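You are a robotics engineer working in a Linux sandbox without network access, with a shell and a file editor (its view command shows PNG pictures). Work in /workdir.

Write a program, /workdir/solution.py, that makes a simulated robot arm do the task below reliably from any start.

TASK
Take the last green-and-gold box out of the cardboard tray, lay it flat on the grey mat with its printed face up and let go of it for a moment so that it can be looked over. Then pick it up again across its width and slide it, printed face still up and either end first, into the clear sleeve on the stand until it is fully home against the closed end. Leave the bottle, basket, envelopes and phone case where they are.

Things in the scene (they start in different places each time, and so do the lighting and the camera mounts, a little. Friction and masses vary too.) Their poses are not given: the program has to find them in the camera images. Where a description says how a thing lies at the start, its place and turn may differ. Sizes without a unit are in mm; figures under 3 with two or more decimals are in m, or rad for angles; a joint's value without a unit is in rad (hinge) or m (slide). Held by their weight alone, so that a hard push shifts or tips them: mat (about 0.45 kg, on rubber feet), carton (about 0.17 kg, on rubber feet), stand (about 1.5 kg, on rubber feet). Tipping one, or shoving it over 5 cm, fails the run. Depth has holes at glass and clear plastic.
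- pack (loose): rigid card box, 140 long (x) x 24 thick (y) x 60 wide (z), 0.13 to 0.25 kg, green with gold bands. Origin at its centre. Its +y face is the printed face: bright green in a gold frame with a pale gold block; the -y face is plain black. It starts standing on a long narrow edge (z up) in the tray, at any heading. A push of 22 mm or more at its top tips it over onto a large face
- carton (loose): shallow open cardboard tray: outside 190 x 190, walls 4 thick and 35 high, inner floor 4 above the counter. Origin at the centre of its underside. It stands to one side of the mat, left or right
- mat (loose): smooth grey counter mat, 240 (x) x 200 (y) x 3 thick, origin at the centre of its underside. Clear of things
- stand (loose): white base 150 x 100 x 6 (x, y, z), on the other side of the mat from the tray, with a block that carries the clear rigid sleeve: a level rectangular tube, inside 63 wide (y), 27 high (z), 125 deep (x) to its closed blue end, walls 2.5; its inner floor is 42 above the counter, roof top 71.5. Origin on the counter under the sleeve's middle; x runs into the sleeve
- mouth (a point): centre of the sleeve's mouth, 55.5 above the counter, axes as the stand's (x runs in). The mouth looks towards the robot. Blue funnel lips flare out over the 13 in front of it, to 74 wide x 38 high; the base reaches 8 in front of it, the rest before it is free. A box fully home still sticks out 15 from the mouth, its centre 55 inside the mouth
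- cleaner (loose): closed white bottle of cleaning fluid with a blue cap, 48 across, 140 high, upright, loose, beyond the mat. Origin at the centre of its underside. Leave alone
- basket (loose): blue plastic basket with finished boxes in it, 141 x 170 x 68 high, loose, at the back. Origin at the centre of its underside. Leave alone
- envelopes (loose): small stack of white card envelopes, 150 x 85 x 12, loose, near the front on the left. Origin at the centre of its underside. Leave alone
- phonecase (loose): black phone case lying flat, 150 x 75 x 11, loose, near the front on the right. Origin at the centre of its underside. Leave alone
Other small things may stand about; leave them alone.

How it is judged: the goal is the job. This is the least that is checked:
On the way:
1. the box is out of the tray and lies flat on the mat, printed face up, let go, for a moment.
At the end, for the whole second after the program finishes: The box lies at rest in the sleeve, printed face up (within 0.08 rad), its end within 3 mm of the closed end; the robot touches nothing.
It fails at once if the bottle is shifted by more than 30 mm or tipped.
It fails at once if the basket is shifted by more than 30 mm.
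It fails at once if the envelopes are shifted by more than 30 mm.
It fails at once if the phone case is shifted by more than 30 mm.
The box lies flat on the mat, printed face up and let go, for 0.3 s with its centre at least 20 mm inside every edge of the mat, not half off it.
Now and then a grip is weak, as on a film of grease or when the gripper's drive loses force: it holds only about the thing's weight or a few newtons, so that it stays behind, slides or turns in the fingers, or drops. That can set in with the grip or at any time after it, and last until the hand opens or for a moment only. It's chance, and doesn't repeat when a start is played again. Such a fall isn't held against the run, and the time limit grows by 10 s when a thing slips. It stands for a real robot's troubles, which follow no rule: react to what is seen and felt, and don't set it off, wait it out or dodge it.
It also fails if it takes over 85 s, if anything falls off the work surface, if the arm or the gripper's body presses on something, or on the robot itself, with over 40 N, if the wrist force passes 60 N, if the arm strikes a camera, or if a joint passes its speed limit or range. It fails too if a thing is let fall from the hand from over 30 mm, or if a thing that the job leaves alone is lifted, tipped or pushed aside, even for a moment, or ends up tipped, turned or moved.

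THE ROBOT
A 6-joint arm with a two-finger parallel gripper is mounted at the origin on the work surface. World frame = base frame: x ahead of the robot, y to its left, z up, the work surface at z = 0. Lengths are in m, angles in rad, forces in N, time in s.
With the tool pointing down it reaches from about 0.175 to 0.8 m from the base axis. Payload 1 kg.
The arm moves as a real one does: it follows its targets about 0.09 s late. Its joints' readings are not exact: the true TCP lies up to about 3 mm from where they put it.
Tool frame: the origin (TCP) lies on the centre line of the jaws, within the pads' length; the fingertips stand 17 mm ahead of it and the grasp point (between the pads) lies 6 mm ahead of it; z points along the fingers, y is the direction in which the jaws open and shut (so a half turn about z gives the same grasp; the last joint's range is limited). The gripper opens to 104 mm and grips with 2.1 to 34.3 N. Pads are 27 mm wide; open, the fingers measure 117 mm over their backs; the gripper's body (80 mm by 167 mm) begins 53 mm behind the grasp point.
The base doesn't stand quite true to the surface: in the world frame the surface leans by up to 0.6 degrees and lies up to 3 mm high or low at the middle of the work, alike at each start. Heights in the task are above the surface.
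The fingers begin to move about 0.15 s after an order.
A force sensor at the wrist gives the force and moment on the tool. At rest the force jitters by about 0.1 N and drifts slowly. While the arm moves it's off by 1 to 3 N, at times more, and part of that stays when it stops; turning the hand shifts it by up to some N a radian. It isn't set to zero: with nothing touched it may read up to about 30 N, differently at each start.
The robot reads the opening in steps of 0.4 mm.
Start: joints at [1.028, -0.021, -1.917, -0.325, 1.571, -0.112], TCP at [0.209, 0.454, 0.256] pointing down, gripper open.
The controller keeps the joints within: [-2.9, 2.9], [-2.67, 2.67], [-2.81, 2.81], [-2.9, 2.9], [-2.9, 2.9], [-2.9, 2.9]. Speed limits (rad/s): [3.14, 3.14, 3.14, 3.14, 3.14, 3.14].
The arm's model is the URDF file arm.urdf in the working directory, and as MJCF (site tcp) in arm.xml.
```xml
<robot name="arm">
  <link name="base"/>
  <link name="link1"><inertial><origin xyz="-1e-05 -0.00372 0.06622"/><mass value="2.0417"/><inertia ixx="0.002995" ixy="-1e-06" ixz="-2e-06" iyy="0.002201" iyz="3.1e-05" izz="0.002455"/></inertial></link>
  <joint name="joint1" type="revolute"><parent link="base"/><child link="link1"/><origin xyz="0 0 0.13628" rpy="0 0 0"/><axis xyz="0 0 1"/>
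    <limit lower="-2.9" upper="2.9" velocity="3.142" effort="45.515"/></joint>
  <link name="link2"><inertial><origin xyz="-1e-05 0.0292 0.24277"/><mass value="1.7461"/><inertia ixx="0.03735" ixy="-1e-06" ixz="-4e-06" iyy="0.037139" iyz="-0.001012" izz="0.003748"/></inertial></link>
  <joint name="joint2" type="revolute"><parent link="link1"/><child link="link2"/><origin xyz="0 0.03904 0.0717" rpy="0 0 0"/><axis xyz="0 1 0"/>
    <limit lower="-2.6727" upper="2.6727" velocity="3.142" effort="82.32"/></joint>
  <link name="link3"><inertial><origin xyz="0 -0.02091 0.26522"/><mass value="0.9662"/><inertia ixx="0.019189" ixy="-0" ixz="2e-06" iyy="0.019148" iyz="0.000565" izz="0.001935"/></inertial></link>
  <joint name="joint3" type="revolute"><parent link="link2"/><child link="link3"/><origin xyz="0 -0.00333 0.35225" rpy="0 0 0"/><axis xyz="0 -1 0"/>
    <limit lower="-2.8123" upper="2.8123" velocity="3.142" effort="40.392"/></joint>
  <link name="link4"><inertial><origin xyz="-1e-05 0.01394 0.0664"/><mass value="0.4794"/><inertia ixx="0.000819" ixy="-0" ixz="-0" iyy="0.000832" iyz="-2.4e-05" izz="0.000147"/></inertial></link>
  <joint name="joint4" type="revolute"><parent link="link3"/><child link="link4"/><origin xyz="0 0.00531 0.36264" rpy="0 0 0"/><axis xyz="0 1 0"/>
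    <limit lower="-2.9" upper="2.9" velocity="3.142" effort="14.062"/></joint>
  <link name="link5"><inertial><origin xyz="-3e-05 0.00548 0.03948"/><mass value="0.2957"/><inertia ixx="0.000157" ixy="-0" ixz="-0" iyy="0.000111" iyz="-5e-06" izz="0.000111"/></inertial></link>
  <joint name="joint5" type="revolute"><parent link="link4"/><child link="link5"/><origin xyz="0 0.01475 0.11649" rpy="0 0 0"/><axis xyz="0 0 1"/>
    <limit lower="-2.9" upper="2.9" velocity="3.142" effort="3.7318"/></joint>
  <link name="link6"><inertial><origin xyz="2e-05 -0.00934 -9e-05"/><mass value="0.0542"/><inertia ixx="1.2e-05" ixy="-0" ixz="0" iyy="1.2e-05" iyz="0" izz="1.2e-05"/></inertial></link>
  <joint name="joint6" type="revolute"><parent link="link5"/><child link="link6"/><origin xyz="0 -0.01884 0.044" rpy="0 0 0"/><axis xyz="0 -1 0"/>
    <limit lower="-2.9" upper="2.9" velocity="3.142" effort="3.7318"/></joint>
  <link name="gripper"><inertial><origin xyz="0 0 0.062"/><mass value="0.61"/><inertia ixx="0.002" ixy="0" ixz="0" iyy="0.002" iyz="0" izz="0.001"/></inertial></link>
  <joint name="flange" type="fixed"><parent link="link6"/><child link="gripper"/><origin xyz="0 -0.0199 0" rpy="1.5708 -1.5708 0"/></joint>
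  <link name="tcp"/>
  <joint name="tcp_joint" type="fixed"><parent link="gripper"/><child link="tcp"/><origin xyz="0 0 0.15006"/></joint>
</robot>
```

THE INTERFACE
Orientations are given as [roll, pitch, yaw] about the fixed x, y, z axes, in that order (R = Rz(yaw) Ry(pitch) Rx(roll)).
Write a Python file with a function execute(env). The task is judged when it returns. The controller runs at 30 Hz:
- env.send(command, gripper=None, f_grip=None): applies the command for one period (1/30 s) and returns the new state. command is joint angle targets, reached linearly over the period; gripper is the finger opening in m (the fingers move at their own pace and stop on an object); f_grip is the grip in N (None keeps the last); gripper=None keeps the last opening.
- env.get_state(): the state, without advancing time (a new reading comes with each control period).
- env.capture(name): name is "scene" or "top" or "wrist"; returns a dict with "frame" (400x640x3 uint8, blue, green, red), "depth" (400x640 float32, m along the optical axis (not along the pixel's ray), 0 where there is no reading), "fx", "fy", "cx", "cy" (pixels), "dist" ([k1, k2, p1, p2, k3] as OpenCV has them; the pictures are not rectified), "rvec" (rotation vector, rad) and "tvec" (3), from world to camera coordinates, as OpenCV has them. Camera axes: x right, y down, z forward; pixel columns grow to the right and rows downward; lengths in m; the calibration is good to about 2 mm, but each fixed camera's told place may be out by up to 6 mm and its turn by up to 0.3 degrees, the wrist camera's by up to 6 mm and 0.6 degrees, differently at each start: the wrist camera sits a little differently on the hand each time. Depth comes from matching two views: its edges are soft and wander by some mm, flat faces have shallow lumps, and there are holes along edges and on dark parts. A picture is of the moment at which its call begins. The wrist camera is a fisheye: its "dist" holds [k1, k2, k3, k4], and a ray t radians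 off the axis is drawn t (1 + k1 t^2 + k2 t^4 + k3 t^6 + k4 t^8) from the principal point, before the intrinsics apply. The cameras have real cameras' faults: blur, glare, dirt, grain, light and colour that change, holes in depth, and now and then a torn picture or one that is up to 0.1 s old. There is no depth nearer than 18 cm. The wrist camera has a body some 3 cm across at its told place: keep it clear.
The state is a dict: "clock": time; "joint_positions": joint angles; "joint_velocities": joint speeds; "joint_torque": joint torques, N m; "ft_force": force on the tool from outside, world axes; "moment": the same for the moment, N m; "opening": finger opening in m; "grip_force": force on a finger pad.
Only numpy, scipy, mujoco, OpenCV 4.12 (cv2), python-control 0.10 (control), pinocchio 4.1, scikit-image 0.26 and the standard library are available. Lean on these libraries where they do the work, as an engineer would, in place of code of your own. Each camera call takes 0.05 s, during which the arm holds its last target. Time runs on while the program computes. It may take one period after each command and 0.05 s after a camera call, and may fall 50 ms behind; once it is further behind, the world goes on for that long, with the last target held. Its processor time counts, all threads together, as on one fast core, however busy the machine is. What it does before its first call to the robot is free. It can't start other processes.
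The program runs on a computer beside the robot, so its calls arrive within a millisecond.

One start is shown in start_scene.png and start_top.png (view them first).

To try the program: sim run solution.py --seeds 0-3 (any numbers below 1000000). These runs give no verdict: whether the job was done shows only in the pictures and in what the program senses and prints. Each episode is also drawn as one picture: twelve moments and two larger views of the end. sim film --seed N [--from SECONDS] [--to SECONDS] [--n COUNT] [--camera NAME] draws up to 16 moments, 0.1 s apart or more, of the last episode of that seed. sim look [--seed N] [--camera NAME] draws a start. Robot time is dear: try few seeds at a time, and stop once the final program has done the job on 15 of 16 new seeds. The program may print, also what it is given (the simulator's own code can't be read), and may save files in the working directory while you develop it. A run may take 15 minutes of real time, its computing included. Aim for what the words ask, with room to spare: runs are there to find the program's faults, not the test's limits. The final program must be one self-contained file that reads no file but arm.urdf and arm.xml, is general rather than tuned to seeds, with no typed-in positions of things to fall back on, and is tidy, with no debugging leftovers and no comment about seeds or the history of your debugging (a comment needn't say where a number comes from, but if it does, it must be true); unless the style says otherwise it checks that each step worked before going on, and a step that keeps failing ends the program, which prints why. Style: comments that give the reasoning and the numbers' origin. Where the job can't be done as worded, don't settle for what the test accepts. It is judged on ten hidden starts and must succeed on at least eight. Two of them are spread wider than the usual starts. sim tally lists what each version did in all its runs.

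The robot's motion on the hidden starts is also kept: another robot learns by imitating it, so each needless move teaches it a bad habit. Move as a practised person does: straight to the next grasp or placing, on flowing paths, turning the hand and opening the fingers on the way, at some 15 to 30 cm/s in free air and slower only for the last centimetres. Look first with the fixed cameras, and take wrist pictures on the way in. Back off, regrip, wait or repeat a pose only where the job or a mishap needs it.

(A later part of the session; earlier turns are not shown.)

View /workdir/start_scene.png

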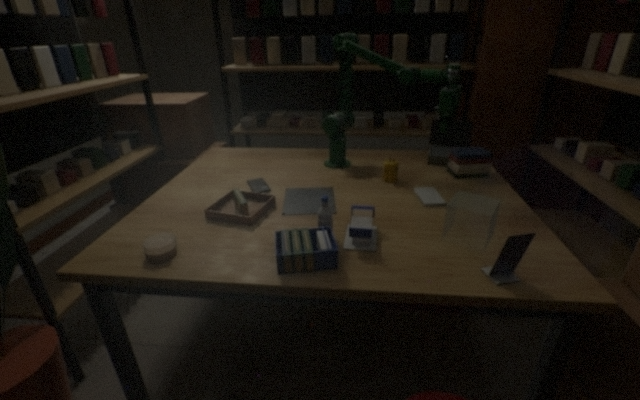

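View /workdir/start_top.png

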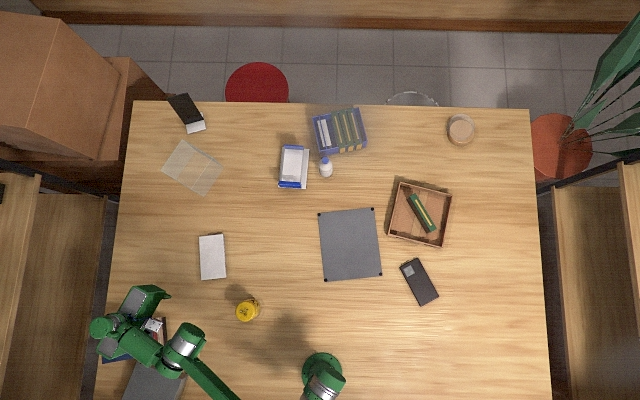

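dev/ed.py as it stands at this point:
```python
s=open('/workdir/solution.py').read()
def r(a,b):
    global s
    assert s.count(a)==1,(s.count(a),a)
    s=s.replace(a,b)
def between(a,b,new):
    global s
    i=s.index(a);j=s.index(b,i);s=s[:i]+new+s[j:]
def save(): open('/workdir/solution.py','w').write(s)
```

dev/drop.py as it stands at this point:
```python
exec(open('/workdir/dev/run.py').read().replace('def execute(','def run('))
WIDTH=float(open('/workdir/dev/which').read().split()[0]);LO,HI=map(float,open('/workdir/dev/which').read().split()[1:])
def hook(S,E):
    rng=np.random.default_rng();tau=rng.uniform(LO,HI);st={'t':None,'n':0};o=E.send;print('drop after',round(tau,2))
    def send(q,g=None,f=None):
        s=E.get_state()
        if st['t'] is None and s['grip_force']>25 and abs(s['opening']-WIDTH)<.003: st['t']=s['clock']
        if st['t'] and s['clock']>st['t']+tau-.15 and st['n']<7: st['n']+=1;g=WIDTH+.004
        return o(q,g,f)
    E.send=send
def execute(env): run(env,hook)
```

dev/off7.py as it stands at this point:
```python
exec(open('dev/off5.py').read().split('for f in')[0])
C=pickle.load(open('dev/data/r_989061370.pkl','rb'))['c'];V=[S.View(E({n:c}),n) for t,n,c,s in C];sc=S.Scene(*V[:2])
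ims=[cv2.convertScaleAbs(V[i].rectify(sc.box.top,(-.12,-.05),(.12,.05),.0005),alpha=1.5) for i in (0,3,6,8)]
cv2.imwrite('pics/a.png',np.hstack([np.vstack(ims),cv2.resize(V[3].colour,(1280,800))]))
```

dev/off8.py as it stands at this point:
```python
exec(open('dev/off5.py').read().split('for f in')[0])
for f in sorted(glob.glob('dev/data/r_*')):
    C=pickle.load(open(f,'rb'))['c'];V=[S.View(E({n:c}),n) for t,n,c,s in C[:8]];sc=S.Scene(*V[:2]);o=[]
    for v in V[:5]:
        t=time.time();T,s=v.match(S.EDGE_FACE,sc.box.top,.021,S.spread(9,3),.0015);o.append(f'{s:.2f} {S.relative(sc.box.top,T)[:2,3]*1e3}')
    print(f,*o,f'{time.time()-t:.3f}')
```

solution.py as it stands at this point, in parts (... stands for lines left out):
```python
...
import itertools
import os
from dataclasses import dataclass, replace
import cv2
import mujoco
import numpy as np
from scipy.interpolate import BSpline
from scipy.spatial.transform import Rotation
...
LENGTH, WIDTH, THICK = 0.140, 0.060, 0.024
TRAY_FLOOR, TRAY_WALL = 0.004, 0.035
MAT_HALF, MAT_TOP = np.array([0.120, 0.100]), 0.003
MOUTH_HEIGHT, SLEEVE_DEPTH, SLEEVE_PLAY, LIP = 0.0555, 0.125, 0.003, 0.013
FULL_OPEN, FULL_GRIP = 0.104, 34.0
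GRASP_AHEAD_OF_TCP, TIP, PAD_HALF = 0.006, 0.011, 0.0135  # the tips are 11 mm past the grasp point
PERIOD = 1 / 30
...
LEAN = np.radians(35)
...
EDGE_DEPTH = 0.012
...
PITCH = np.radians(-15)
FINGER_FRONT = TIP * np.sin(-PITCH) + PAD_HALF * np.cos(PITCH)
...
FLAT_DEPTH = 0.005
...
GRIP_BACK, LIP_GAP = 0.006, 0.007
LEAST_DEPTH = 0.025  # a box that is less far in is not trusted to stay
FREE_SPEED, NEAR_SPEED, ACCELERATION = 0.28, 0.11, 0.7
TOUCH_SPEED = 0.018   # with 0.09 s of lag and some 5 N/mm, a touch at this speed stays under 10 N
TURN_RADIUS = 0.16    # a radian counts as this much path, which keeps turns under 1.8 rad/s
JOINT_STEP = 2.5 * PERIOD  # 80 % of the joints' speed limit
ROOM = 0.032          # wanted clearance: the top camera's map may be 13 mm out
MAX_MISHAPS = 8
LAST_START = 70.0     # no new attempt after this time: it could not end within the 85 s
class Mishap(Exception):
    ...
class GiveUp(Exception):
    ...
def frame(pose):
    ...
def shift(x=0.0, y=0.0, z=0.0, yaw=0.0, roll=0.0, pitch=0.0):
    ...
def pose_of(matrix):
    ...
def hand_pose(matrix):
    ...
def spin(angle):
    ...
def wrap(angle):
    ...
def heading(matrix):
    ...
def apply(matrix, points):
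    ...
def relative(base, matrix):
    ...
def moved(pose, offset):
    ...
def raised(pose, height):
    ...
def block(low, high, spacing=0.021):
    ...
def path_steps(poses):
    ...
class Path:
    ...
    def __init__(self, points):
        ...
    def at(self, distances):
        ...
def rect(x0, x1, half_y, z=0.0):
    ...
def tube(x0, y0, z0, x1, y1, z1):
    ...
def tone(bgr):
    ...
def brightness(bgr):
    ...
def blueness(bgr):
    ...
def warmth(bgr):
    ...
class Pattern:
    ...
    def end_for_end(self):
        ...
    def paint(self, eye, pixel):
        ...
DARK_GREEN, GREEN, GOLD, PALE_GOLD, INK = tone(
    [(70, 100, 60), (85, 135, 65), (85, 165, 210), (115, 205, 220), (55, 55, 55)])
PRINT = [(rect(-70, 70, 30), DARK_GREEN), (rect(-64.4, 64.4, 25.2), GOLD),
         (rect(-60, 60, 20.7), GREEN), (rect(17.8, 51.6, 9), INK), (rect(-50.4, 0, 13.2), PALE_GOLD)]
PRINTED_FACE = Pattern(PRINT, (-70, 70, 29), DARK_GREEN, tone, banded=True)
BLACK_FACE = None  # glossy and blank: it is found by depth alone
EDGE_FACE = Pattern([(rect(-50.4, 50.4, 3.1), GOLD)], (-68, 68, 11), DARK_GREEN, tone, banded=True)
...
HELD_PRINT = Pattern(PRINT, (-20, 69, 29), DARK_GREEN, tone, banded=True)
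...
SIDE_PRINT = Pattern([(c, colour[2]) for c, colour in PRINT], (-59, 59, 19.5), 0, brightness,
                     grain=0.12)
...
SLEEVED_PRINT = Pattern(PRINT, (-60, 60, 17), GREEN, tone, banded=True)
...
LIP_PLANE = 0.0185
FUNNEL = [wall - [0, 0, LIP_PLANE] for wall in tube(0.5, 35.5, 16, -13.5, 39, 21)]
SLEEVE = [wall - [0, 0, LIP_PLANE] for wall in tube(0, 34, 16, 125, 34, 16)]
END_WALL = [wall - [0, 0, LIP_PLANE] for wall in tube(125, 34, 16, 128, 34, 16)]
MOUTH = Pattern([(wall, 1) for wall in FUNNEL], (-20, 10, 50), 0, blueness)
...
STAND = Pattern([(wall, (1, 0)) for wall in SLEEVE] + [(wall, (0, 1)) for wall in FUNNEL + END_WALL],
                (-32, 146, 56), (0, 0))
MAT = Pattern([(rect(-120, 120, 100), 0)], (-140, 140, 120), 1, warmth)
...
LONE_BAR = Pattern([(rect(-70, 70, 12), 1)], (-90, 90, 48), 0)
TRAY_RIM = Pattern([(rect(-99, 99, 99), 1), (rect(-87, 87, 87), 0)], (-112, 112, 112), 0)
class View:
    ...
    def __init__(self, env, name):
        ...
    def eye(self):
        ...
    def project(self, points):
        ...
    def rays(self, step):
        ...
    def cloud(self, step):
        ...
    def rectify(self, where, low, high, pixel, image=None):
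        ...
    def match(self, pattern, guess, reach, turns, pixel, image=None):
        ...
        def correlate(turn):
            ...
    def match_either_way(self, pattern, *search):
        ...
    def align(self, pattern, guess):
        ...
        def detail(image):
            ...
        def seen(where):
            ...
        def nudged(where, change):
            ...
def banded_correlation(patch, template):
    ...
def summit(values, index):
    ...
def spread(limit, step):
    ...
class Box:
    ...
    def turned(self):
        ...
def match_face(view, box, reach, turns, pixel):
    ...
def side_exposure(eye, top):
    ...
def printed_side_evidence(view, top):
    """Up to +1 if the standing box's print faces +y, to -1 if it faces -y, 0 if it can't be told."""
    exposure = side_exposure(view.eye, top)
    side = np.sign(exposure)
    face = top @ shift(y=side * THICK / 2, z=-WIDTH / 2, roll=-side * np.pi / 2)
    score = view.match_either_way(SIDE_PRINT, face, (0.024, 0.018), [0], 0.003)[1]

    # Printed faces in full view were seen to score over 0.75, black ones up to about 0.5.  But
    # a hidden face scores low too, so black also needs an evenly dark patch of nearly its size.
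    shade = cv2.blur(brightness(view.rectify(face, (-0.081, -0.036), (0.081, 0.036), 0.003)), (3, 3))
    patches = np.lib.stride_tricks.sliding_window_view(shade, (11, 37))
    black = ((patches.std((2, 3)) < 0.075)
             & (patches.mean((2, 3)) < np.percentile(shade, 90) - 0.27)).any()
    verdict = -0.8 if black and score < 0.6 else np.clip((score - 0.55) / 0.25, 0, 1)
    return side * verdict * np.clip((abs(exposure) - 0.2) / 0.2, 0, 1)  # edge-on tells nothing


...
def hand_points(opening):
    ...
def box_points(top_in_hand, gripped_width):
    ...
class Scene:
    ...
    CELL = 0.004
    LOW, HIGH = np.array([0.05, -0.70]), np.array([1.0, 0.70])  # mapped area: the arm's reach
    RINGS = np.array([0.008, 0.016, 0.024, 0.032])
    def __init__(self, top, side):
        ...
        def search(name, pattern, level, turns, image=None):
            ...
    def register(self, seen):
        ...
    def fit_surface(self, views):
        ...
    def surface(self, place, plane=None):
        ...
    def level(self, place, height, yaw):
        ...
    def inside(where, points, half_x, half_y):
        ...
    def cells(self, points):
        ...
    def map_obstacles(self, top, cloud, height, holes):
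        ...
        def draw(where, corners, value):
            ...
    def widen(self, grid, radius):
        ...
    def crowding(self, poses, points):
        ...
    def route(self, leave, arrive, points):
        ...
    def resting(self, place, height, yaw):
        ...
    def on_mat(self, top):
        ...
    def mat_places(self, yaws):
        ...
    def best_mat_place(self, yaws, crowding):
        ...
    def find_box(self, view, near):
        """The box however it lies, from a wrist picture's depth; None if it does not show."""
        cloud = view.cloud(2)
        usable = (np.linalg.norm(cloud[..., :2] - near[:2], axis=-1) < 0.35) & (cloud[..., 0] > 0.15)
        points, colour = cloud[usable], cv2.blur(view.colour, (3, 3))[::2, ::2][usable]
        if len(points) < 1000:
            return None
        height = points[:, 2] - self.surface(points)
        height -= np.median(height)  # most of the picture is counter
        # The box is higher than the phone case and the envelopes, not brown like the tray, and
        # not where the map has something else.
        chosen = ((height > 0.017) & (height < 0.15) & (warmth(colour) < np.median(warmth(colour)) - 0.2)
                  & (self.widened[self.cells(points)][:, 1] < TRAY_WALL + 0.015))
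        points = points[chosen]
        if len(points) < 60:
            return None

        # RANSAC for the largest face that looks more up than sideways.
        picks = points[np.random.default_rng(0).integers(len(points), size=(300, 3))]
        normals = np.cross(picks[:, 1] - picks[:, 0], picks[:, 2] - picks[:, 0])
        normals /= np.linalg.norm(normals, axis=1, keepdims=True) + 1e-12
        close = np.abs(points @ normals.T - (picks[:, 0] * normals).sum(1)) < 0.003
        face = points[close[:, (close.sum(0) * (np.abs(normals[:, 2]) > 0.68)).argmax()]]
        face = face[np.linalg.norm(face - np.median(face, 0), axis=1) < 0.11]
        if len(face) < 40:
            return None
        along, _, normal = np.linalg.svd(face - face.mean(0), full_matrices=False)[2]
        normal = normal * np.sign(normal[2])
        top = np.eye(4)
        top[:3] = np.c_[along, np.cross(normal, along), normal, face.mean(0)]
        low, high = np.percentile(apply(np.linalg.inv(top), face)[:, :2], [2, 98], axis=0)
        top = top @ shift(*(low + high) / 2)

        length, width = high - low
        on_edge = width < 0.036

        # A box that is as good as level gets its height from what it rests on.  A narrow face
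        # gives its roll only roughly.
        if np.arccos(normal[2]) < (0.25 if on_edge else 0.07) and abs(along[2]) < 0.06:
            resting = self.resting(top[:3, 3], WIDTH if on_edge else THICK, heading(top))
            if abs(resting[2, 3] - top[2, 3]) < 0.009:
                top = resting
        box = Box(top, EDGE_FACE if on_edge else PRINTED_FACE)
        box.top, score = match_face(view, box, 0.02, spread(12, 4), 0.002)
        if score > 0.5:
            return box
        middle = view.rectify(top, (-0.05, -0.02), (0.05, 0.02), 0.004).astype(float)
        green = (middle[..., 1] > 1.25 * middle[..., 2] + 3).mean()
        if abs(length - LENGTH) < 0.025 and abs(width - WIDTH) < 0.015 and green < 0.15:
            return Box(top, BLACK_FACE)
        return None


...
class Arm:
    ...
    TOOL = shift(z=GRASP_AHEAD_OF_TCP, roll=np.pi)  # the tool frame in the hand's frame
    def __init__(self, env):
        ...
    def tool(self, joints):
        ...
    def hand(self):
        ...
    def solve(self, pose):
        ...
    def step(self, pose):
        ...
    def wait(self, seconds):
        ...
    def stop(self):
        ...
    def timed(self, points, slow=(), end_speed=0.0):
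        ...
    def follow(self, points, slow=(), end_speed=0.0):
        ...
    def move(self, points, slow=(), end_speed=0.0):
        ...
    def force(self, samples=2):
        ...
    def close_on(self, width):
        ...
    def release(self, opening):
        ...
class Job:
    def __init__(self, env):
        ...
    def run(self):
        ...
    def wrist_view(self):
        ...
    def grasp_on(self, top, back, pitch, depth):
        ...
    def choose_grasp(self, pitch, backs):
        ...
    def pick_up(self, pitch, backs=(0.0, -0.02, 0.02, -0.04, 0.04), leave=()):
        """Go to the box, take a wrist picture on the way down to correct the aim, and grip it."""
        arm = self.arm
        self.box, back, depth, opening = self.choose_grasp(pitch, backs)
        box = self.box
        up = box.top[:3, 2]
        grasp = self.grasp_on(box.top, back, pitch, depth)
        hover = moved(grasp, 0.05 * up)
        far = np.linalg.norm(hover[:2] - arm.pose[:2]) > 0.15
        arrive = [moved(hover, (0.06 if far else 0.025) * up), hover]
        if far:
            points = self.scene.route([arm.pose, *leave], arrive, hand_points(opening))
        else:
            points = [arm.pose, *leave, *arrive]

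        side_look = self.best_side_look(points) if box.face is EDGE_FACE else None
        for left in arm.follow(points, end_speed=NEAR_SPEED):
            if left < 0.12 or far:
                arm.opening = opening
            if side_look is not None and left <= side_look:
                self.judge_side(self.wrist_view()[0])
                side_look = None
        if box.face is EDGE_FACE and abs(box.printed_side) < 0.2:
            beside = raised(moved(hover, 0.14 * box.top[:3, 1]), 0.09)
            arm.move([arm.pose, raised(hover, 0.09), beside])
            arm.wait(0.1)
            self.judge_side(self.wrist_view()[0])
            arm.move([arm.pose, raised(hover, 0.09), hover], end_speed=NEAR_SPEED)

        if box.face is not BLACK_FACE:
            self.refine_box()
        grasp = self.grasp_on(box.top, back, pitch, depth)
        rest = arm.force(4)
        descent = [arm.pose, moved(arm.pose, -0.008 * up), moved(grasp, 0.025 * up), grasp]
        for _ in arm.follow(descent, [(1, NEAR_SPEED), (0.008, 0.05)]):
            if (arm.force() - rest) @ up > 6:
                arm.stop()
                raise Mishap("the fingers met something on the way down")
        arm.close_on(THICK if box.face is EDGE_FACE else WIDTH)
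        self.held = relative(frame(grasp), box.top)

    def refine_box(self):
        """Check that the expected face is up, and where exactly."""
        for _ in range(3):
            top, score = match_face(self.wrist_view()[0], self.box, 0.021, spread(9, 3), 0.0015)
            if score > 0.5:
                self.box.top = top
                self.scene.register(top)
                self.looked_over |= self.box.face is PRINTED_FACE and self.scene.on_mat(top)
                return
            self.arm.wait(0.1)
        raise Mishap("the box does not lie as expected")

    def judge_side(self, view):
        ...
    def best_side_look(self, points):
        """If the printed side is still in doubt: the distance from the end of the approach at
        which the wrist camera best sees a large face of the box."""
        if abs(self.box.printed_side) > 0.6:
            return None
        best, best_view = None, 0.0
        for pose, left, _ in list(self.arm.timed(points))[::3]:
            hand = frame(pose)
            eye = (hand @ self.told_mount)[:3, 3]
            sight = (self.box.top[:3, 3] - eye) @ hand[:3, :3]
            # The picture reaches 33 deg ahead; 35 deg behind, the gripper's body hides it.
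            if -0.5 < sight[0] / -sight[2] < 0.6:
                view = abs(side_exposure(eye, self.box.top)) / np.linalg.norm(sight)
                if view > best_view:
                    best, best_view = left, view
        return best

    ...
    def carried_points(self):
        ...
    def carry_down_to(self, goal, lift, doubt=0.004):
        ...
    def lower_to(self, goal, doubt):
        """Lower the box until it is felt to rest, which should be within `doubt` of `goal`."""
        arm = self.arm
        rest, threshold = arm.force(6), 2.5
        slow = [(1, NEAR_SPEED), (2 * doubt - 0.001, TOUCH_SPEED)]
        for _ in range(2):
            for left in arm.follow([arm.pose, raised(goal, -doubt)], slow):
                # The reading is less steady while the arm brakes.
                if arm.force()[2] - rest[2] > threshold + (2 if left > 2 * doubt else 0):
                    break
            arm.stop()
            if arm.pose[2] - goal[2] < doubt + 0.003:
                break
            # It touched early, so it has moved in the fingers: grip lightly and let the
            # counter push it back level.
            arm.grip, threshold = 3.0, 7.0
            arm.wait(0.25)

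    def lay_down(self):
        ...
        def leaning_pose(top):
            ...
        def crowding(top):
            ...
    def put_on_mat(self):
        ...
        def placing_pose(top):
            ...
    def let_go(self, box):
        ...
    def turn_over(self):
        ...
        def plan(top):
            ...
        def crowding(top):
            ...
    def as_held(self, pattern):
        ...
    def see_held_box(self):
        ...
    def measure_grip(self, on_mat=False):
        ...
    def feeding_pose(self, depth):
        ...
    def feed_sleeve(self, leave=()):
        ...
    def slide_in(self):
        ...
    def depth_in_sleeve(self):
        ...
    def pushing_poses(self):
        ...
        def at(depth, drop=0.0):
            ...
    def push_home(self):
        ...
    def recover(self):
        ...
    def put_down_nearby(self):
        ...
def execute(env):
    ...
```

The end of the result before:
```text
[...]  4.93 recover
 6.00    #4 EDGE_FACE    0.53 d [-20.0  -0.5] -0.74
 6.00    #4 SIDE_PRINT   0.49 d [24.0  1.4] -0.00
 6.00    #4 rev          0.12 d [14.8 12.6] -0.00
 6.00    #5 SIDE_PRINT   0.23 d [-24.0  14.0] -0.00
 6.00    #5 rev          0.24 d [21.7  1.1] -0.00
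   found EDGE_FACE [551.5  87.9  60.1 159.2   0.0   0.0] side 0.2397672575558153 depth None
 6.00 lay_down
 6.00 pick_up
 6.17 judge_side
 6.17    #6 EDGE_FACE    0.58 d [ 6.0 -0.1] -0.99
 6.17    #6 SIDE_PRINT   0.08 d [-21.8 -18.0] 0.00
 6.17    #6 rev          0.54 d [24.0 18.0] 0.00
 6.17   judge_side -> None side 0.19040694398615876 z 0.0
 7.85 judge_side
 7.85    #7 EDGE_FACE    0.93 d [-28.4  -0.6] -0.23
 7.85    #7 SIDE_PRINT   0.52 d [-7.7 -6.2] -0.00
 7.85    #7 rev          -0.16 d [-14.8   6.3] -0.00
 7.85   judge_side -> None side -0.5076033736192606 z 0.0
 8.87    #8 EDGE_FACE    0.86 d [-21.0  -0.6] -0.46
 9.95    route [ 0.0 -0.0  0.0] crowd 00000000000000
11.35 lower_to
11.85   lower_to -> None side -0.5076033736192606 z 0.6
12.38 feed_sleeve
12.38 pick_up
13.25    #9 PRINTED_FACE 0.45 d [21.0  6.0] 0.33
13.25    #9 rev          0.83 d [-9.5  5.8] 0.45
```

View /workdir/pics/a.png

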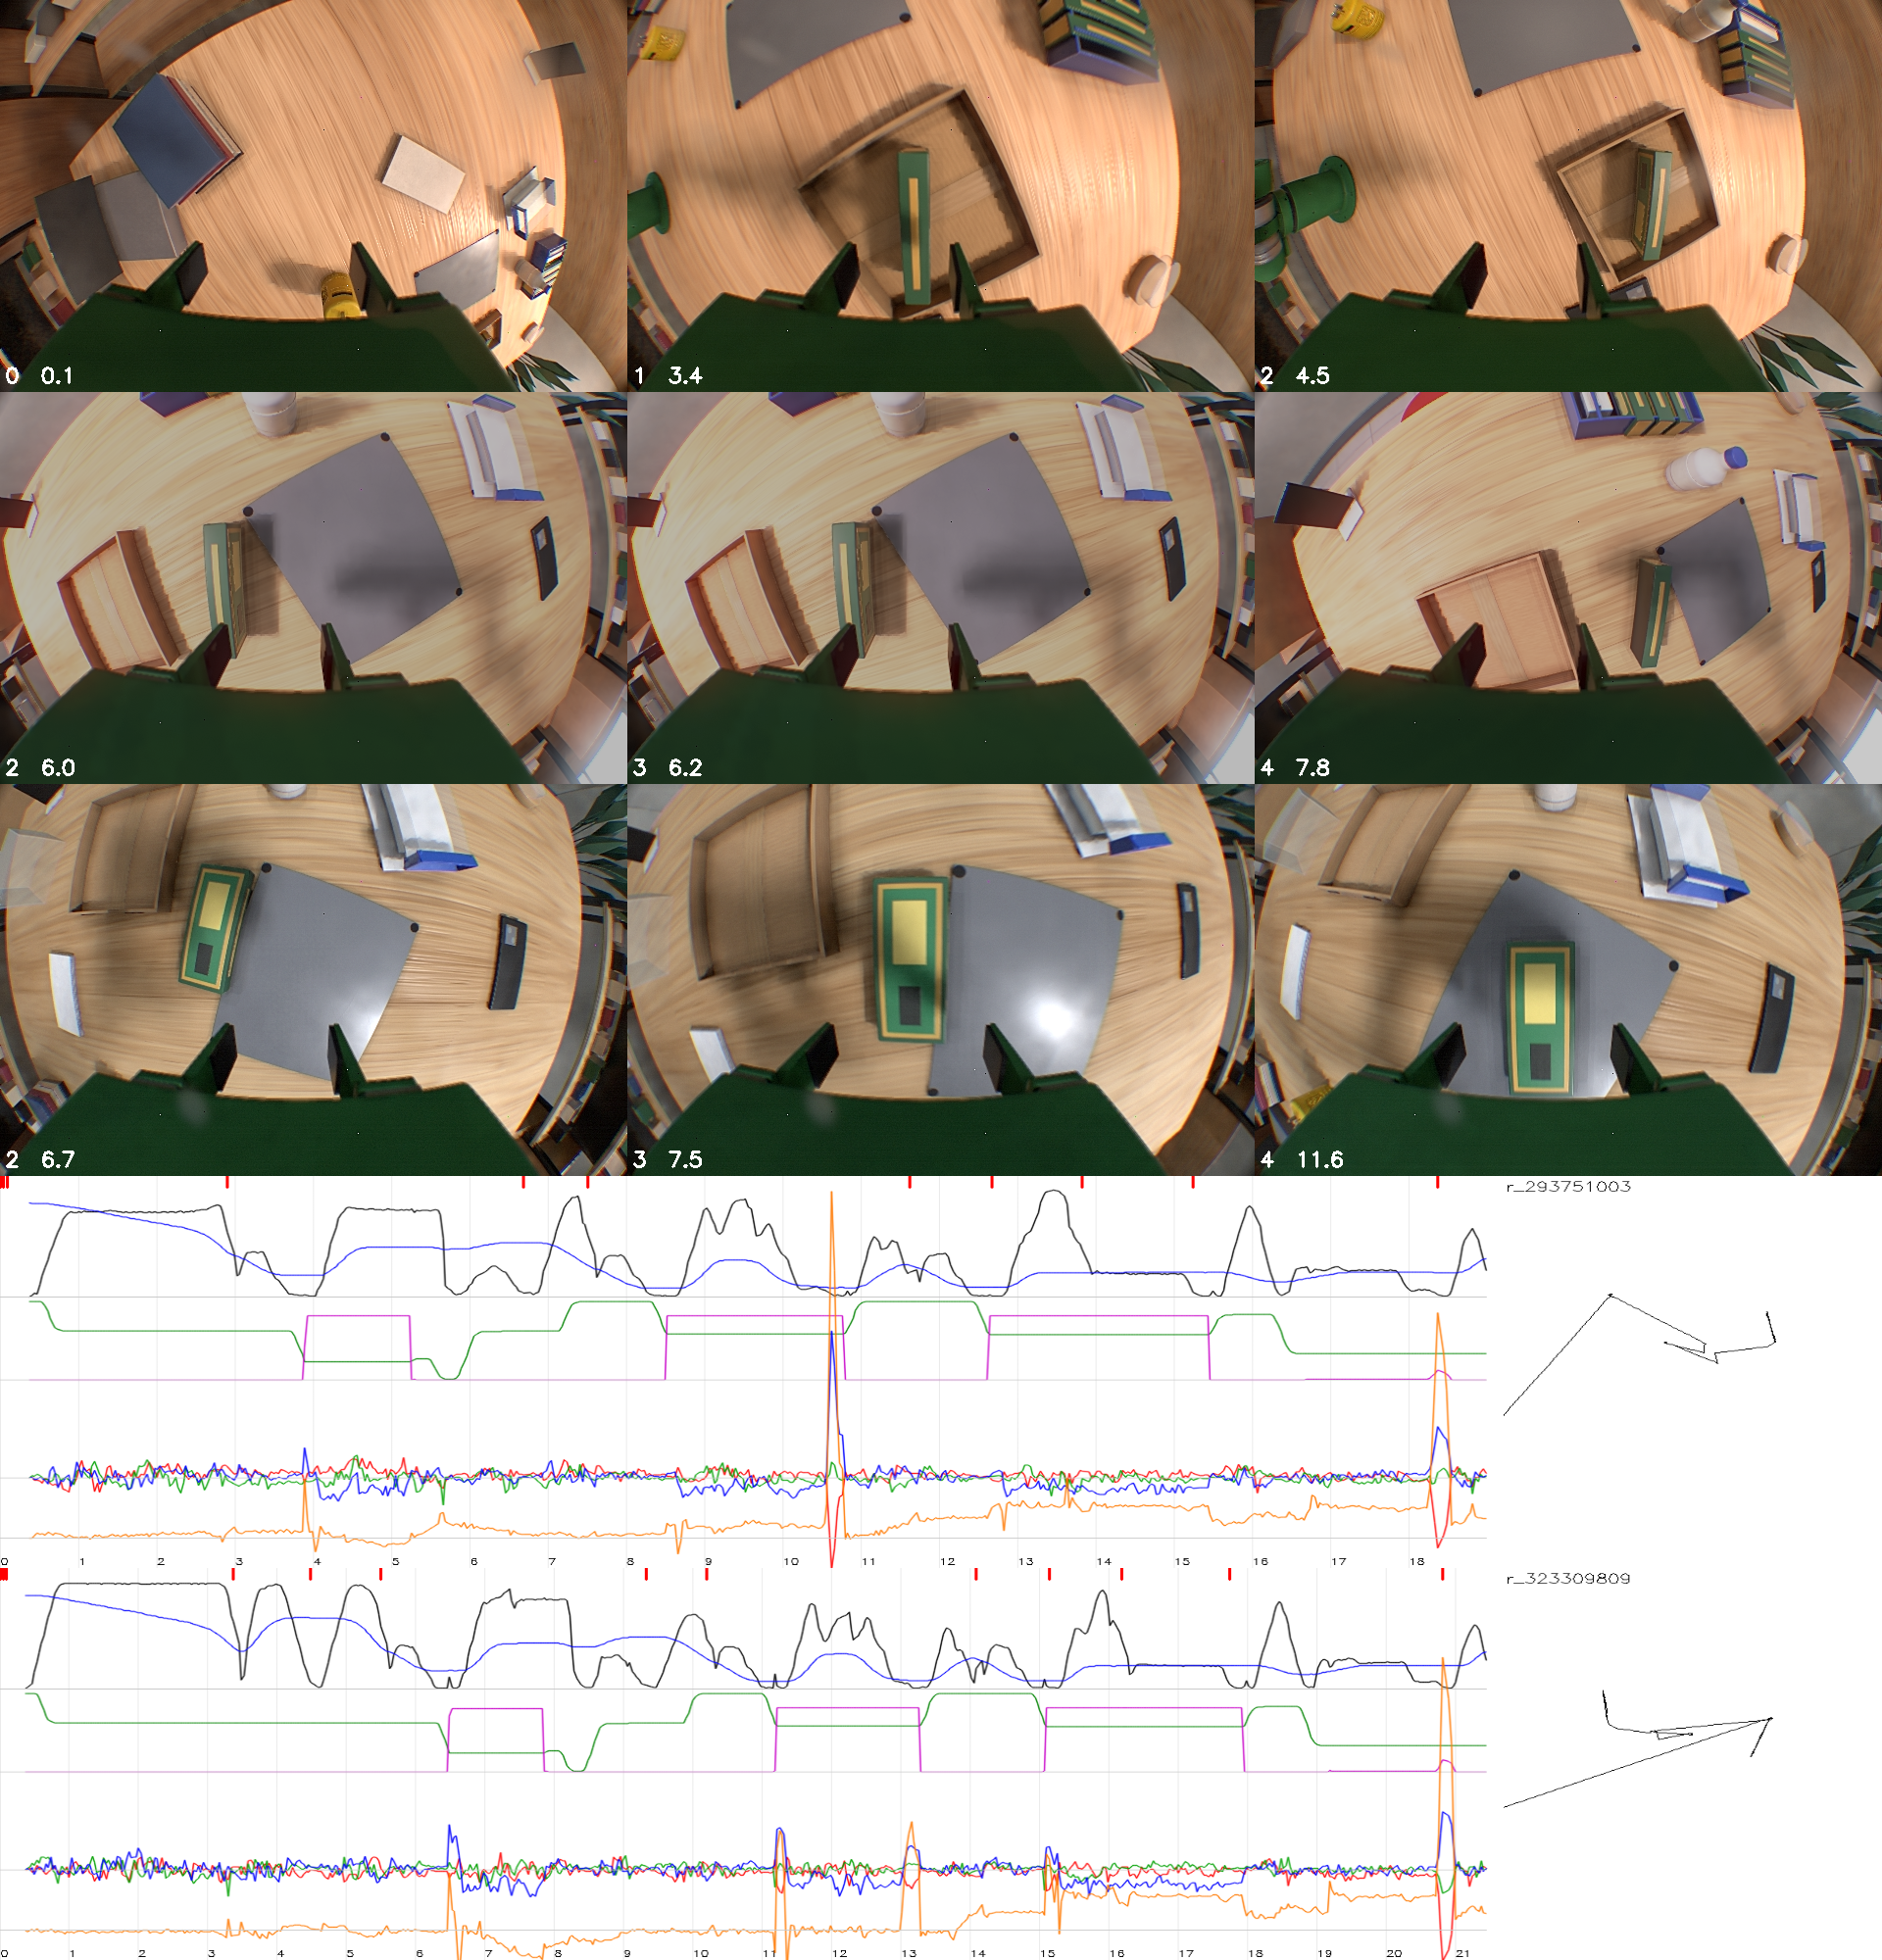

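```bash
cd /workdir; cat > dev/off10.py <<'E'
exec(open('dev/off5.py').read().split('for f in')[0])
seen=[];ims=[]
for f in sorted(glob.glob('dev/data/r_*')):
    C=pickle.load(open(f,'rb'))['c'];V=[S.View(E({n:c}),n) for t,n,c,s in C[:2]];sc=S.Scene(*V);top=sc.box.top
    if any(np.linalg.norm(top[:2,3]-p)<.002 for p in seen):continue
    seen.append(top[:2,3]);v=V[1];e=S.side_exposure(v.eye,top);side=np.sign(e)
    F=top@S.shift(y=side*.012,z=-.03,roll=-side*np.pi/2)
    score=v.match_either_way(S.SIDE_PRINT,F,(.024,.018),[0],.003)[1];o=''
    for b,sh in ((3,(11,37)),(5,(9,35))):
        g=cv2.blur(S.brightness(v.rectify(F,(-.081,-.036),(.081,.036),.003)),(b,b));w=np.lib.stride_tricks.sliding_window_view(g,sh);sd=w.std((2,3));m=w.mean((2,3))-np.percentile(g,90);i=np.unravel_index((sd+.2*m).argmin(),sd.shape);o+=f' sd {sd[i]:.3f} dark {m[i]:.2f} |'
    print(len(seen)-1,f[-13:],f'e {e:5.2f} ncc {score:.2f}',o,f'{S.printed_side_evidence(v,top)*side:.2f}')
    im=v.rectify(F,(-.096,-.06),(.096,.06),.0007)[:170,:270];im=cv2.convertScaleAbs(im,alpha=90/im.mean());cv2.putText(im,str(len(seen)-1),(3,18),0,.6,(255,255,255));ims.append(im)
while len(ims)%6:ims.append(0*ims[0])
cv2.imwrite('pics/a.png',np.vstack([np.hstack(ims[i:i+6]) for i in range(0,len(ims),6)]))
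E
python dev/off10.py
```

View /workdir/pics/a.png

```text
0 100501520.pkl e  0.83 ncc 0.15  sd 0.041 dark -0.82 | sd 0.026 dark -0.79 | -0.80
1 112375351.pkl e  0.21 ncc 0.60  sd 0.115 dark -0.39 | sd 0.097 dark -0.38 | 0.01
2 112614376.pkl e  0.34 ncc 0.78  sd 0.108 dark -0.18 | sd 0.093 dark -0.22 | 0.63
3 123873139.pkl e  0.79 ncc 0.31  sd 0.082 dark -0.79 | sd 0.059 dark -0.73 | 0.00
4 204508180.pkl e -0.41 ncc 0.77  sd 0.127 dark -0.17 | sd 0.092 dark -0.13 | 0.87
5 214802350.pkl e  0.81 ncc 0.23  sd 0.045 dark -0.63 | sd 0.030 dark -0.58 | -0.80
6 291703239.pkl e -0.03 ncc 0.55  sd 0.028 dark -0.02 | sd 0.016 dark -0.01 | 0.00
7 293751003.pkl e  0.75 ncc 0.16  sd 0.052 dark -0.75 | sd 0.030 dark -0.68 | -0.80
8 296087800.pkl e  0.81 ncc 0.88  sd 0.119 dark -0.18 | sd 0.073 dark -0.19 | 1.00
9 299134607.pkl e  0.68 ncc 0.38  sd 0.071 dark -0.29 | sd 0.051 dark -0.28 | -0.80
10 320080232.pkl e  0.60 ncc 0.21  sd 0.075 dark -0.83 | sd 0.050 dark -0.75 | -0.80
11 323309809.pkl e -0.73 ncc 0.09  sd 0.042 dark -0.26 | sd 0.024 dark -0.25 | 0.00
12 510136703.pkl e  0.70 ncc 0.80  sd 0.085 dark -0.38 | sd 0.067 dark -0.36 | 0.99
13 624753432.pkl e  0.71 ncc 0.82  sd 0.109 dark -0.36 | sd 0.080 dark -0.31 | 1.00
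14 626849019.pkl e -0.66 ncc 0.28  sd 0.056 dark -0.83 | sd 0.042 dark -0.77 | -0.80
15 628152131.pkl e  0.48 ncc 0.20  sd 0.036 dark -0.63 | sd 0.024 dark -0.57 | -0.80
16 644945410.pkl e -0.90 ncc 0.10  sd 0.067 dark -0.41 | sd 0.041 dark -0.39 | -0.80
17 648946519.pkl e -0.83 ncc 0.90  sd 0.184 dark -0.46 | sd 0.132 dark -0.44 | 1.00
18 r_8559787.pkl e -0.43 ncc 0.83  sd 0.109 dark -0.23 | sd 0.088 dark -0.21 | 1.00
19 876888236.pkl e -0.54 ncc 0.84  sd 0.059 dark -0.10 | sd 0.030 dark -0.09 | 1.00
20 879013029.pkl e  0.08 ncc 0.65  sd 0.051 dark -0.20 | sd 0.030 dark -0.20 | 0.00
21 883330156.pkl e -0.46 ncc 0.21  sd 0.102 dark -0.86 | sd 0.072 dark -0.82 | 0.00
22 _90101993.pkl e -0.27 ncc 0.16  sd 0.071 dark -0.32 | sd 0.041 dark -0.28 | -0.26
23 901212729.pkl e -0.90 ncc 0.14  sd 0.059 dark -0.59 | sd 0.039 dark -0.53 | -0.80
24 _90539643.pkl e -0.91 ncc 0.77  sd 0.099 dark -0.13 | sd 0.101 dark -0.26 | 0.86
```

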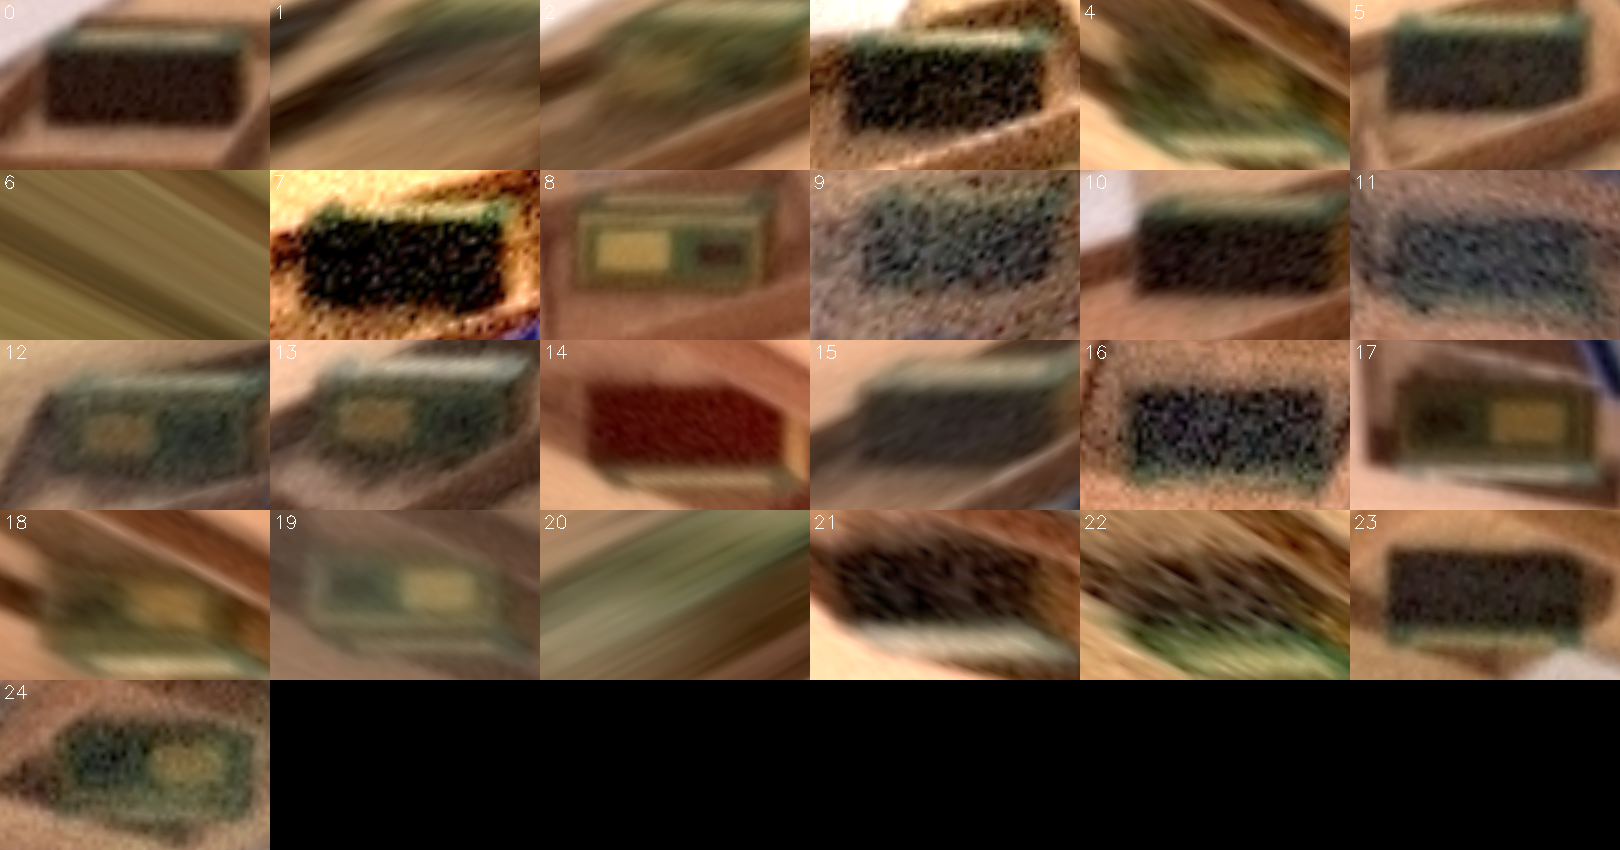

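```bash
cd /workdir; python - <<'E'
import sys;sys.path.insert(0,'dev');from ed import *
between("    shade = cv2.blur(","    verdict =","""    shade = cv2.blur(brightness(view.rectify(face, (-0.081, -0.036), (0.081, 0.036), 0.003)), (5, 5))
    patches = np.lib.stride_tricks.sliding_window_view(shade, (9, 35))
    darkness = np.percentile(shade, 90) - patches.mean((2, 3))
    black = ((darkness > 0.2) & (patches.std((2, 3)) < 0.025 + 0.1 * darkness)).any()
""")
between("        side_look = self.best_side_look(points) if","        if box.face is not BLACK_FACE","""        side_look = None
        if box.face is EDGE_FACE and abs(box.printed_side) < 0.6:
            side_look = self.best_side_look(points)
            if side_look is None:
                # The direct way shows neither large face, so swing in from the robot's side.
                across = box.top[:3, 1] * np.sign(box.top[:2, 1] @ (arm.pose[:2] / 2 - hover[:2]))
                points = [arm.pose, moved(hover, 0.26 * across + [0, 0, 0.1]), *arrive]
                side_look = self.best_side_look(points)
        for left in arm.follow(points, end_speed=NEAR_SPEED):
            if far or left < 0.12:
                arm.opening = opening
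            if side_look is not None and left <= side_look:
                self.judge_side(self.wrist_view()[0])
                side_look = None

""")
between('''        """If the printed side is still''',"        best, best_view = None",'''        """The distance from the end of an approach at which the wrist camera best sees a large
        face of the standing box; None if it never sees one well."""
''')
r("""            if -0.5 < sight[0] / -sight[2] < 0.6:
                view = abs(side_exposure(eye, self.box.top)) / np.linalg.norm(sight)
""","""            exposure = abs(side_exposure(eye, self.box.top))
            if -0.5 < sight[0] / -sight[2] < 0.5 and exposure > 0.35:
                view = exposure / np.linalg.norm(sight)
""")
r("match_face(view, box, 0.02, spread(12, 4), 0.002)","match_face(view, box, (0.06, 0.02), spread(12, 4), 0.002)")
r("self.box, 0.021, spread(9, 3)","self.box, 0.027, spread(9, 3)")
r("""                if arm.force()[2] - rest[2] > threshold + (2 if left > 2 * doubt else 0):""","""                if arm.force(1)[2] - rest[2] > threshold + (2.5 if left > 2 * doubt else 0):""")
save()
E
python dev/off10.py | awk '{print $1,$NF}' | tr '\n' ';'; echo "0.06 0.5 2.3" > dev/which; sim run dev/drop.py --seeds 1,25,26,27,28,29 | grep -v "0.00 [lpj]\|depth_in_sleeve$\|align\|  #\|route\|slide_in$"
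```

```text
0 -0.80;1 0.01;2 0.63;3 -0.80;4 0.87;5 -0.80;6 0.00;7 -0.80;8 1.00;9 -0.80;10 -0.80;11 -0.80;12 0.99;13 1.00;14 -0.80;15 -0.80;16 -0.80;17 1.00;18 1.00;19 1.00;20 0.00;21 -0.80;22 -0.26;23 -0.80;24 0.86;seed 1: ran (21.22 s, 0.21 s of it while the program computed)
  peaks (forces smoothed over 0.04 s; joint_speed as a share of its limit): {'wrist_N': 10.6, 'joint_speed': 0.46}
  printed:
    drop after 1.9
    10.7 s: the box slipped out of the fingers
    The box is home in the sleeve.
    grip dips at []
    r_418594027
     0.00   judge_side -> None side 1.2121341088325388 z 0.0
     5.51 lower_to
     6.04   lower_to -> None side 1.2121341088325388 z 0.3
     6.58 feed_sleeve
     6.58 pick_up
     8.49    held [ 0.5  4.1 -2.3 -0.2 -0.0  0.2]
    10.14    held [ 0.1 -0.2  0.3  0.4  0.0  0.9]
    10.69 recover
    11.96   depth_in_sleeve -> None side 0.0 z 0.0
       found PRINTED_FACE [ 370.7 -290.5   35.1 -179.6   -1.0   -0.0] side 0.0 depth None
    11.96 feed_sleeve
    11.96 pick_up
    13.69    held [ 1.0  0.1 -1.8  0.0  0.0  0.7]
    14.68    held [ 1.0  0.0 -1.9  0.0 -0.0  0.8]
    16.02   slide_in -> True side -0.0 z 0.0
    16.12   depth_in_sleeve -> 0.03829242193698883 side -0.0 z 0.0
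    16.38 push_home
    19.31   depth_in_sleeve -> 0.1258700018823147 side -0.0 z 0.0
seed 25: ran (32.29 s, 0.21 s of it while the program computed)
  peaks (forces smoothed over 0.04 s; joint_speed as a share of its limit): {'wrist_N': 7.97, 'joint_speed': 0.61}
  printed:
    drop after 1.08
    10.6 s: the box slipped out of the fingers
    13.3 s: the fingers closed to 104 mm, not 60
    15.8 s: the fingers closed to 104 mm, not 60
    18.3 s: the fingers closed to 104 mm, not 60
    20.9 s: the fingers closed to 104 mm, not 60
    23.4 s: the fingers closed to 104 mm, not 60
    25.9 s: the fingers closed to 104 mm, not 60
    28.5 s: the fingers closed to 104 mm, not 60
    31.0 s: the fingers closed to 104 mm, not 60
    Stopped: 9 steps went wrong; the last: the fingers closed to 104 mm, not 60.
    grip dips at []
    r_437892446
     0.00   judge_side -> None side 0.8 z 0.0
     6.31 lower_to
     6.74   lower_to -> None side 0.8 z 1.4
     7.28 feed_sleeve
     7.28 pick_up
     9.19    held [ 0.5  3.6  2.5  0.1  0.0 -0.7]
    10.24    held [ 0.1 -0.0 -0.0  0.0  0.0 -0.4]
    10.62 recover
    11.86   depth_in_sleeve -> None side 0.0 z 0.0
       found PRINTED_FACE [ 507.7  208.7   22.6 -169.3    0.0    0.0] side 0.0 depth None
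    11.86 feed_sleeve
    11.86 pick_up
    13.26 recover
    14.36   depth_in_sleeve -> None side -0.0 z 0.0
       found PRINTED_FACE [ 508.4  208.3   22.6 -169.0    0.0    0.0] side 0.0 depth None
    14.36 feed_sleeve
    14.36 pick_up
    15.79 recover
    16.89   depth_in_sleeve -> None side -0.0 z 0.0
       found PRINTED_FACE [ 508.4  208.3   22.6 -169.0    0.0    0.0] side 0.0 depth None
    16.89 feed_sleeve
    16.89 pick_up
    18.32 recover
    19.43   depth_in_sleeve -> None side -0.0 z 0.0
       found PRINTED_FACE [ 508.5  208.3   22.6 -169.2    0.0    0.0] side 0.0 depth None
    19.43 feed_sleeve
    19.43 pick_up
    20.86 recover
    21.96   depth_in_sleeve -> None side -0.0 z 0.0
       found PRINTED_FACE [ 508.4  208.4   22.6 -169.2    0.0    0.0] side 0.0 depth None
    21.96 feed_sleeve
    21.96 pick_up
    23.39 recover
    24.49   depth_in_sleeve -> None side -0.0 z 0.0
       found PRINTED_FACE [ 508.3  208.3   22.6 -169.0    0.0    0.0] side 0.0 depth None
    24.49 feed_sleeve
    24.49 pick_up
    25.93 recover
    27.02   depth_in_sleeve -> None side -0.0 z 0.0
       found PRINTED_FACE [ 508.4  208.4   22.6 -169.1    0.0    0.0] side 0.0 depth None
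    27.02 feed_sleeve
    27.02 pick_up
    28.46 recover
    29.56   depth_in_sleeve -> None side -0.0 z 0.0
       found PRINTED_FACE [ 508.4  208.4   22.6 -169.0    0.0    0.0] side 0.0 depth None
    29.56 feed_sleeve
    29.56 pick_up
seed 26: ran (21.52 s, 0.22 s of it while the program computed)
  peaks (forces smoothed over 0.04 s; joint_speed as a share of its limit): {'wrist_N': 8.03, 'joint_speed': 0.58}
  printed:
    drop after 1.32
    10.9 s: the box slipped out of the fingers
    The box is home in the sleeve.
    grip dips at []
    r_417831187
     0.00   judge_side -> None side -0.8 z 0.0
     6.28 lower_to
     6.82   lower_to -> None side -0.8 z 0.4
     7.35 feed_sleeve
     7.35 pick_up
     9.27    held [ 1.2  0.8  4.1 -0.3 -0.0  0.8]
    10.88 recover
    12.15   depth_in_sleeve -> None side 0.0 z 0.0
       found PRINTED_FACE [395.6 237.6  24.0 173.4   0.0   0.0] side 0.0 depth None
    12.15 feed_sleeve
    12.15 pick_up
    13.95    held [ 0.8  0.0 -0.8  0.1  0.0  1.2]
    14.87    held [ 0.8  0.0 -1.3 -0.1  0.0  0.7]
    16.22   slide_in -> True side -0.0 z 0.0
    16.32   depth_in_sleeve -> 0.03831172913312914 side -0.0 z 0.0
    16.57 push_home
    19.60   depth_in_sleeve -> 0.12446584567427632 side -0.0 z 0.0
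seed 27: ran (31.72 s, 0.21 s of it while the program computed)
  peaks (forces smoothed over 0.04 s; joint_speed as a share of its limit): {'wrist_N': 7.46, 'joint_speed': 0.6}
  printed:
    drop after 1.64
    10.5 s: the box slipped out of the fingers
    13.0 s: the fingers closed to 104 mm, not 60
    15.5 s: the fingers closed to 104 mm, not 60
    18.0 s: the fingers closed to 104 mm, not 60
    20.5 s: the fingers closed to 104 mm, not 60
    23.0 s: the fingers closed to 104 mm, not 60
    25.5 s: the fingers closed to 104 mm, not 60
    27.9 s: the fingers closed to 104 mm, not 60
    30.4 s: the fingers closed to 104 mm, not 60
    Stopped: 9 steps went wrong; the last: the fingers closed to 104 mm, not 60.
    grip dips at []
    r_435838402
     0.00   judge_side -> None side -1.2888496294961502 z 0.0
     5.61 lower_to
     6.08   lower_to -> None side -1.2888496294961502 z 0.9
     6.61 feed_sleeve
     6.61 pick_up
     8.53    held [ 0.4 -3.7  0.8  0.2 -0.0 -0.2]
     9.61    held [-0.0  0.0 -0.1 -0.0 -0.0 -0.4]
    10.46 recover
    11.69   depth_in_sleeve -> 0.0034592682719230133 side 0.0 z 0.0
       found PRINTED_FACE [ 532.0 -145.3   20.0  172.3    0.0    0.0] side 0.0 depth None
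    11.69 feed_sleeve
    11.69 pick_up
    13.04 recover
    14.14   depth_in_sleeve -> 0.00034859189391141243 side -0.0 z 0.0
       found PRINTED_FACE [ 532.5 -145.3   20.0  172.4    0.0    0.0] side 0.0 depth None
    14.14 feed_sleeve
    14.14 pick_up
    15.53 recover
    16.62   depth_in_sleeve -> 0.0003389520645142169 side -0.0 z 0.0
       found PRINTED_FACE [ 532.5 -145.3   20.0  172.1    0.0    0.0] side 0.0 depth None
    16.62 feed_sleeve
    16.62 pick_up
    18.01 recover
    19.11   depth_in_sleeve -> 0.00038025638461110234 side -0.0 z 0.0
       found PRINTED_FACE [ 532.6 -145.2   20.0  171.9    0.0    0.0] side 0.0 depth None
    19.11 feed_sleeve
    19.11 pick_up
    20.49 recover
    21.59   depth_in_sleeve -> 0.0003628469705581616 side -0.0 z 0.0
       found PRINTED_FACE [ 532.6 -145.3   20.0  172.4    0.0    0.0] side 0.0 depth None
    21.59 feed_sleeve
    21.59 pick_up
    22.98 recover
    24.07   depth_in_sleeve -> 0.0003237204253673104 side -0.0 z 0.0
       found PRINTED_FACE [ 532.5 -145.3   20.0  172.0    0.0    0.0] side 0.0 depth None
    24.07 feed_sleeve
    24.07 pick_up
    25.46 recover
    26.56   depth_in_sleeve -> 0.0003653382360935403 side -0.0 z 0.0
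       found PRINTED_FACE [ 532.6 -145.3   20.0  172.0    0.0    0.0] side 0.0 depth None
    26.56 feed_sleeve
    26.56 pick_up
    27.94 recover
    29.04   depth_in_sleeve -> 0.00036508134007449955 side -0.0 z 0.0
       found PRINTED_FACE [ 532.5 -145.2   20.0  172.3    0.0    0.0] side 0.0 depth None
    29.04 feed_sleeve
    29.04 pick_up
seed 28: ran (29.92 s, 0.19 s of it while the program computed)
  peaks (forces smoothed over 0.04 s; joint_speed as a share of its limit): {'wrist_N': 11.08, 'joint_speed': 0.78}
  printed:
    drop after 1.8
    8.3 s: the box does not lie as expected
    The box is home in the sleeve.
    grip dips at []
    r_456716953
     0.00   judge_side -> None side 0.48483662605285627 z 0.0
     2.17 judge_side
     2.17   judge_side -> None side 0.48483662605285627 z 0.0
     5.91 lower_to
     6.47   lower_to -> None side 0.48483662605285627 z 0.1
     7.01 feed_sleeve
     7.01 pick_up
     8.32 recover
       found None [ 534.8   86.0   26.8 -168.9    0.0    0.0] side 0.0 depth None
     9.26 turn_over
     9.26 pick_up
    12.74 lower_to
    14.54   lower_to -> None side -0.0 z -6.8
    19.01 lower_to
    19.51   lower_to -> None side 0.0 z 6.4
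    20.04 feed_sleeve
    20.04 pick_up
    22.19    held [-0.3  2.4 -1.1 -0.1 -0.0 -0.1]
    23.71    held [-0.1 -0.0  0.3  0.0 -0.0  0.0]
    25.16   slide_in -> True side 0.0 z 0.0
    25.26   depth_in_sleeve -> 0.04087113040685655 side 0.0 z 0.0
    25.51 push_home
    28.01   depth_in_sleeve -> 0.12585143332183357 side 0.0 z 0.0
seed 29: ran (25.99 s, 0.19 s of it while the program computed)
  peaks (forces smoothed over 0.04 s; joint_speed as a share of its limit): {'wrist_N': 9.43, 'joint_speed': 0.59}
  printed:
    drop after 1.99
    12.0 s: the box slipped out of the fingers
    15.5 s: the box slipped out of the fingers
    The box is home in the sleeve.
    grip dips at [15.2 15.2]
    r_461039143
     0.00   judge_side -> None side -0.928254357266157 z 0.0
     6.76 lower_to
     7.26   lower_to -> None side -0.928254357266157 z 0.7
     7.79 feed_sleeve
     7.79 pick_up
     9.71    held [ 2.3 -0.8  5.7  0.5  0.0  2.9]
    11.53    held [-0.9 -0.0  0.0 -0.1  0.0  0.4]
    12.04 recover
    13.28   depth_in_sleeve -> None side 0.0 z 0.0
       found PRINTED_FACE [373.9 258.5  23.3 174.4   0.0   0.0] side 0.0 depth None
    13.28 feed_sleeve
    13.28 pick_up
    15.04    held [1.0 0.1 0.3 0.4 0.0 3.1]
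    15.46 recover
    16.66   depth_in_sleeve -> None side -0.0 z 0.0
       found PRINTED_FACE [373.9 257.7  23.3 174.2   0.0   0.0] side 0.0 depth None
    16.66 feed_sleeve
    16.66 pick_up
    18.46    held [ 0.8 -0.0  0.9  0.5  0.0  2.8]
    19.38    held [ 0.2 -0.0 -0.0  0.2 -0.0  0.4]
    20.76   slide_in -> True side -0.0 z 0.0
    20.86   depth_in_sleeve -> 0.03734586951136591 side -0.0 z 0.0
    21.11 push_home
    24.07   depth_in_sleeve -> 0.12496385398507118 side -0.0 z 0.0
seed 1 drawn, picture: /workdir/pics/film_48_1.png
seed 25 drawn, picture: /workdir/pics/film_48_25.png
seed 26 drawn, picture: /workdir/pics/film_48_26.png
seed 27 drawn, picture: /workdir/pics/film_48_27.png
seed 28 drawn, picture: /workdir/pics/film_48_28.png
seed 29 drawn, picture: /workdir/pics/film_48_29.png
6 run
```

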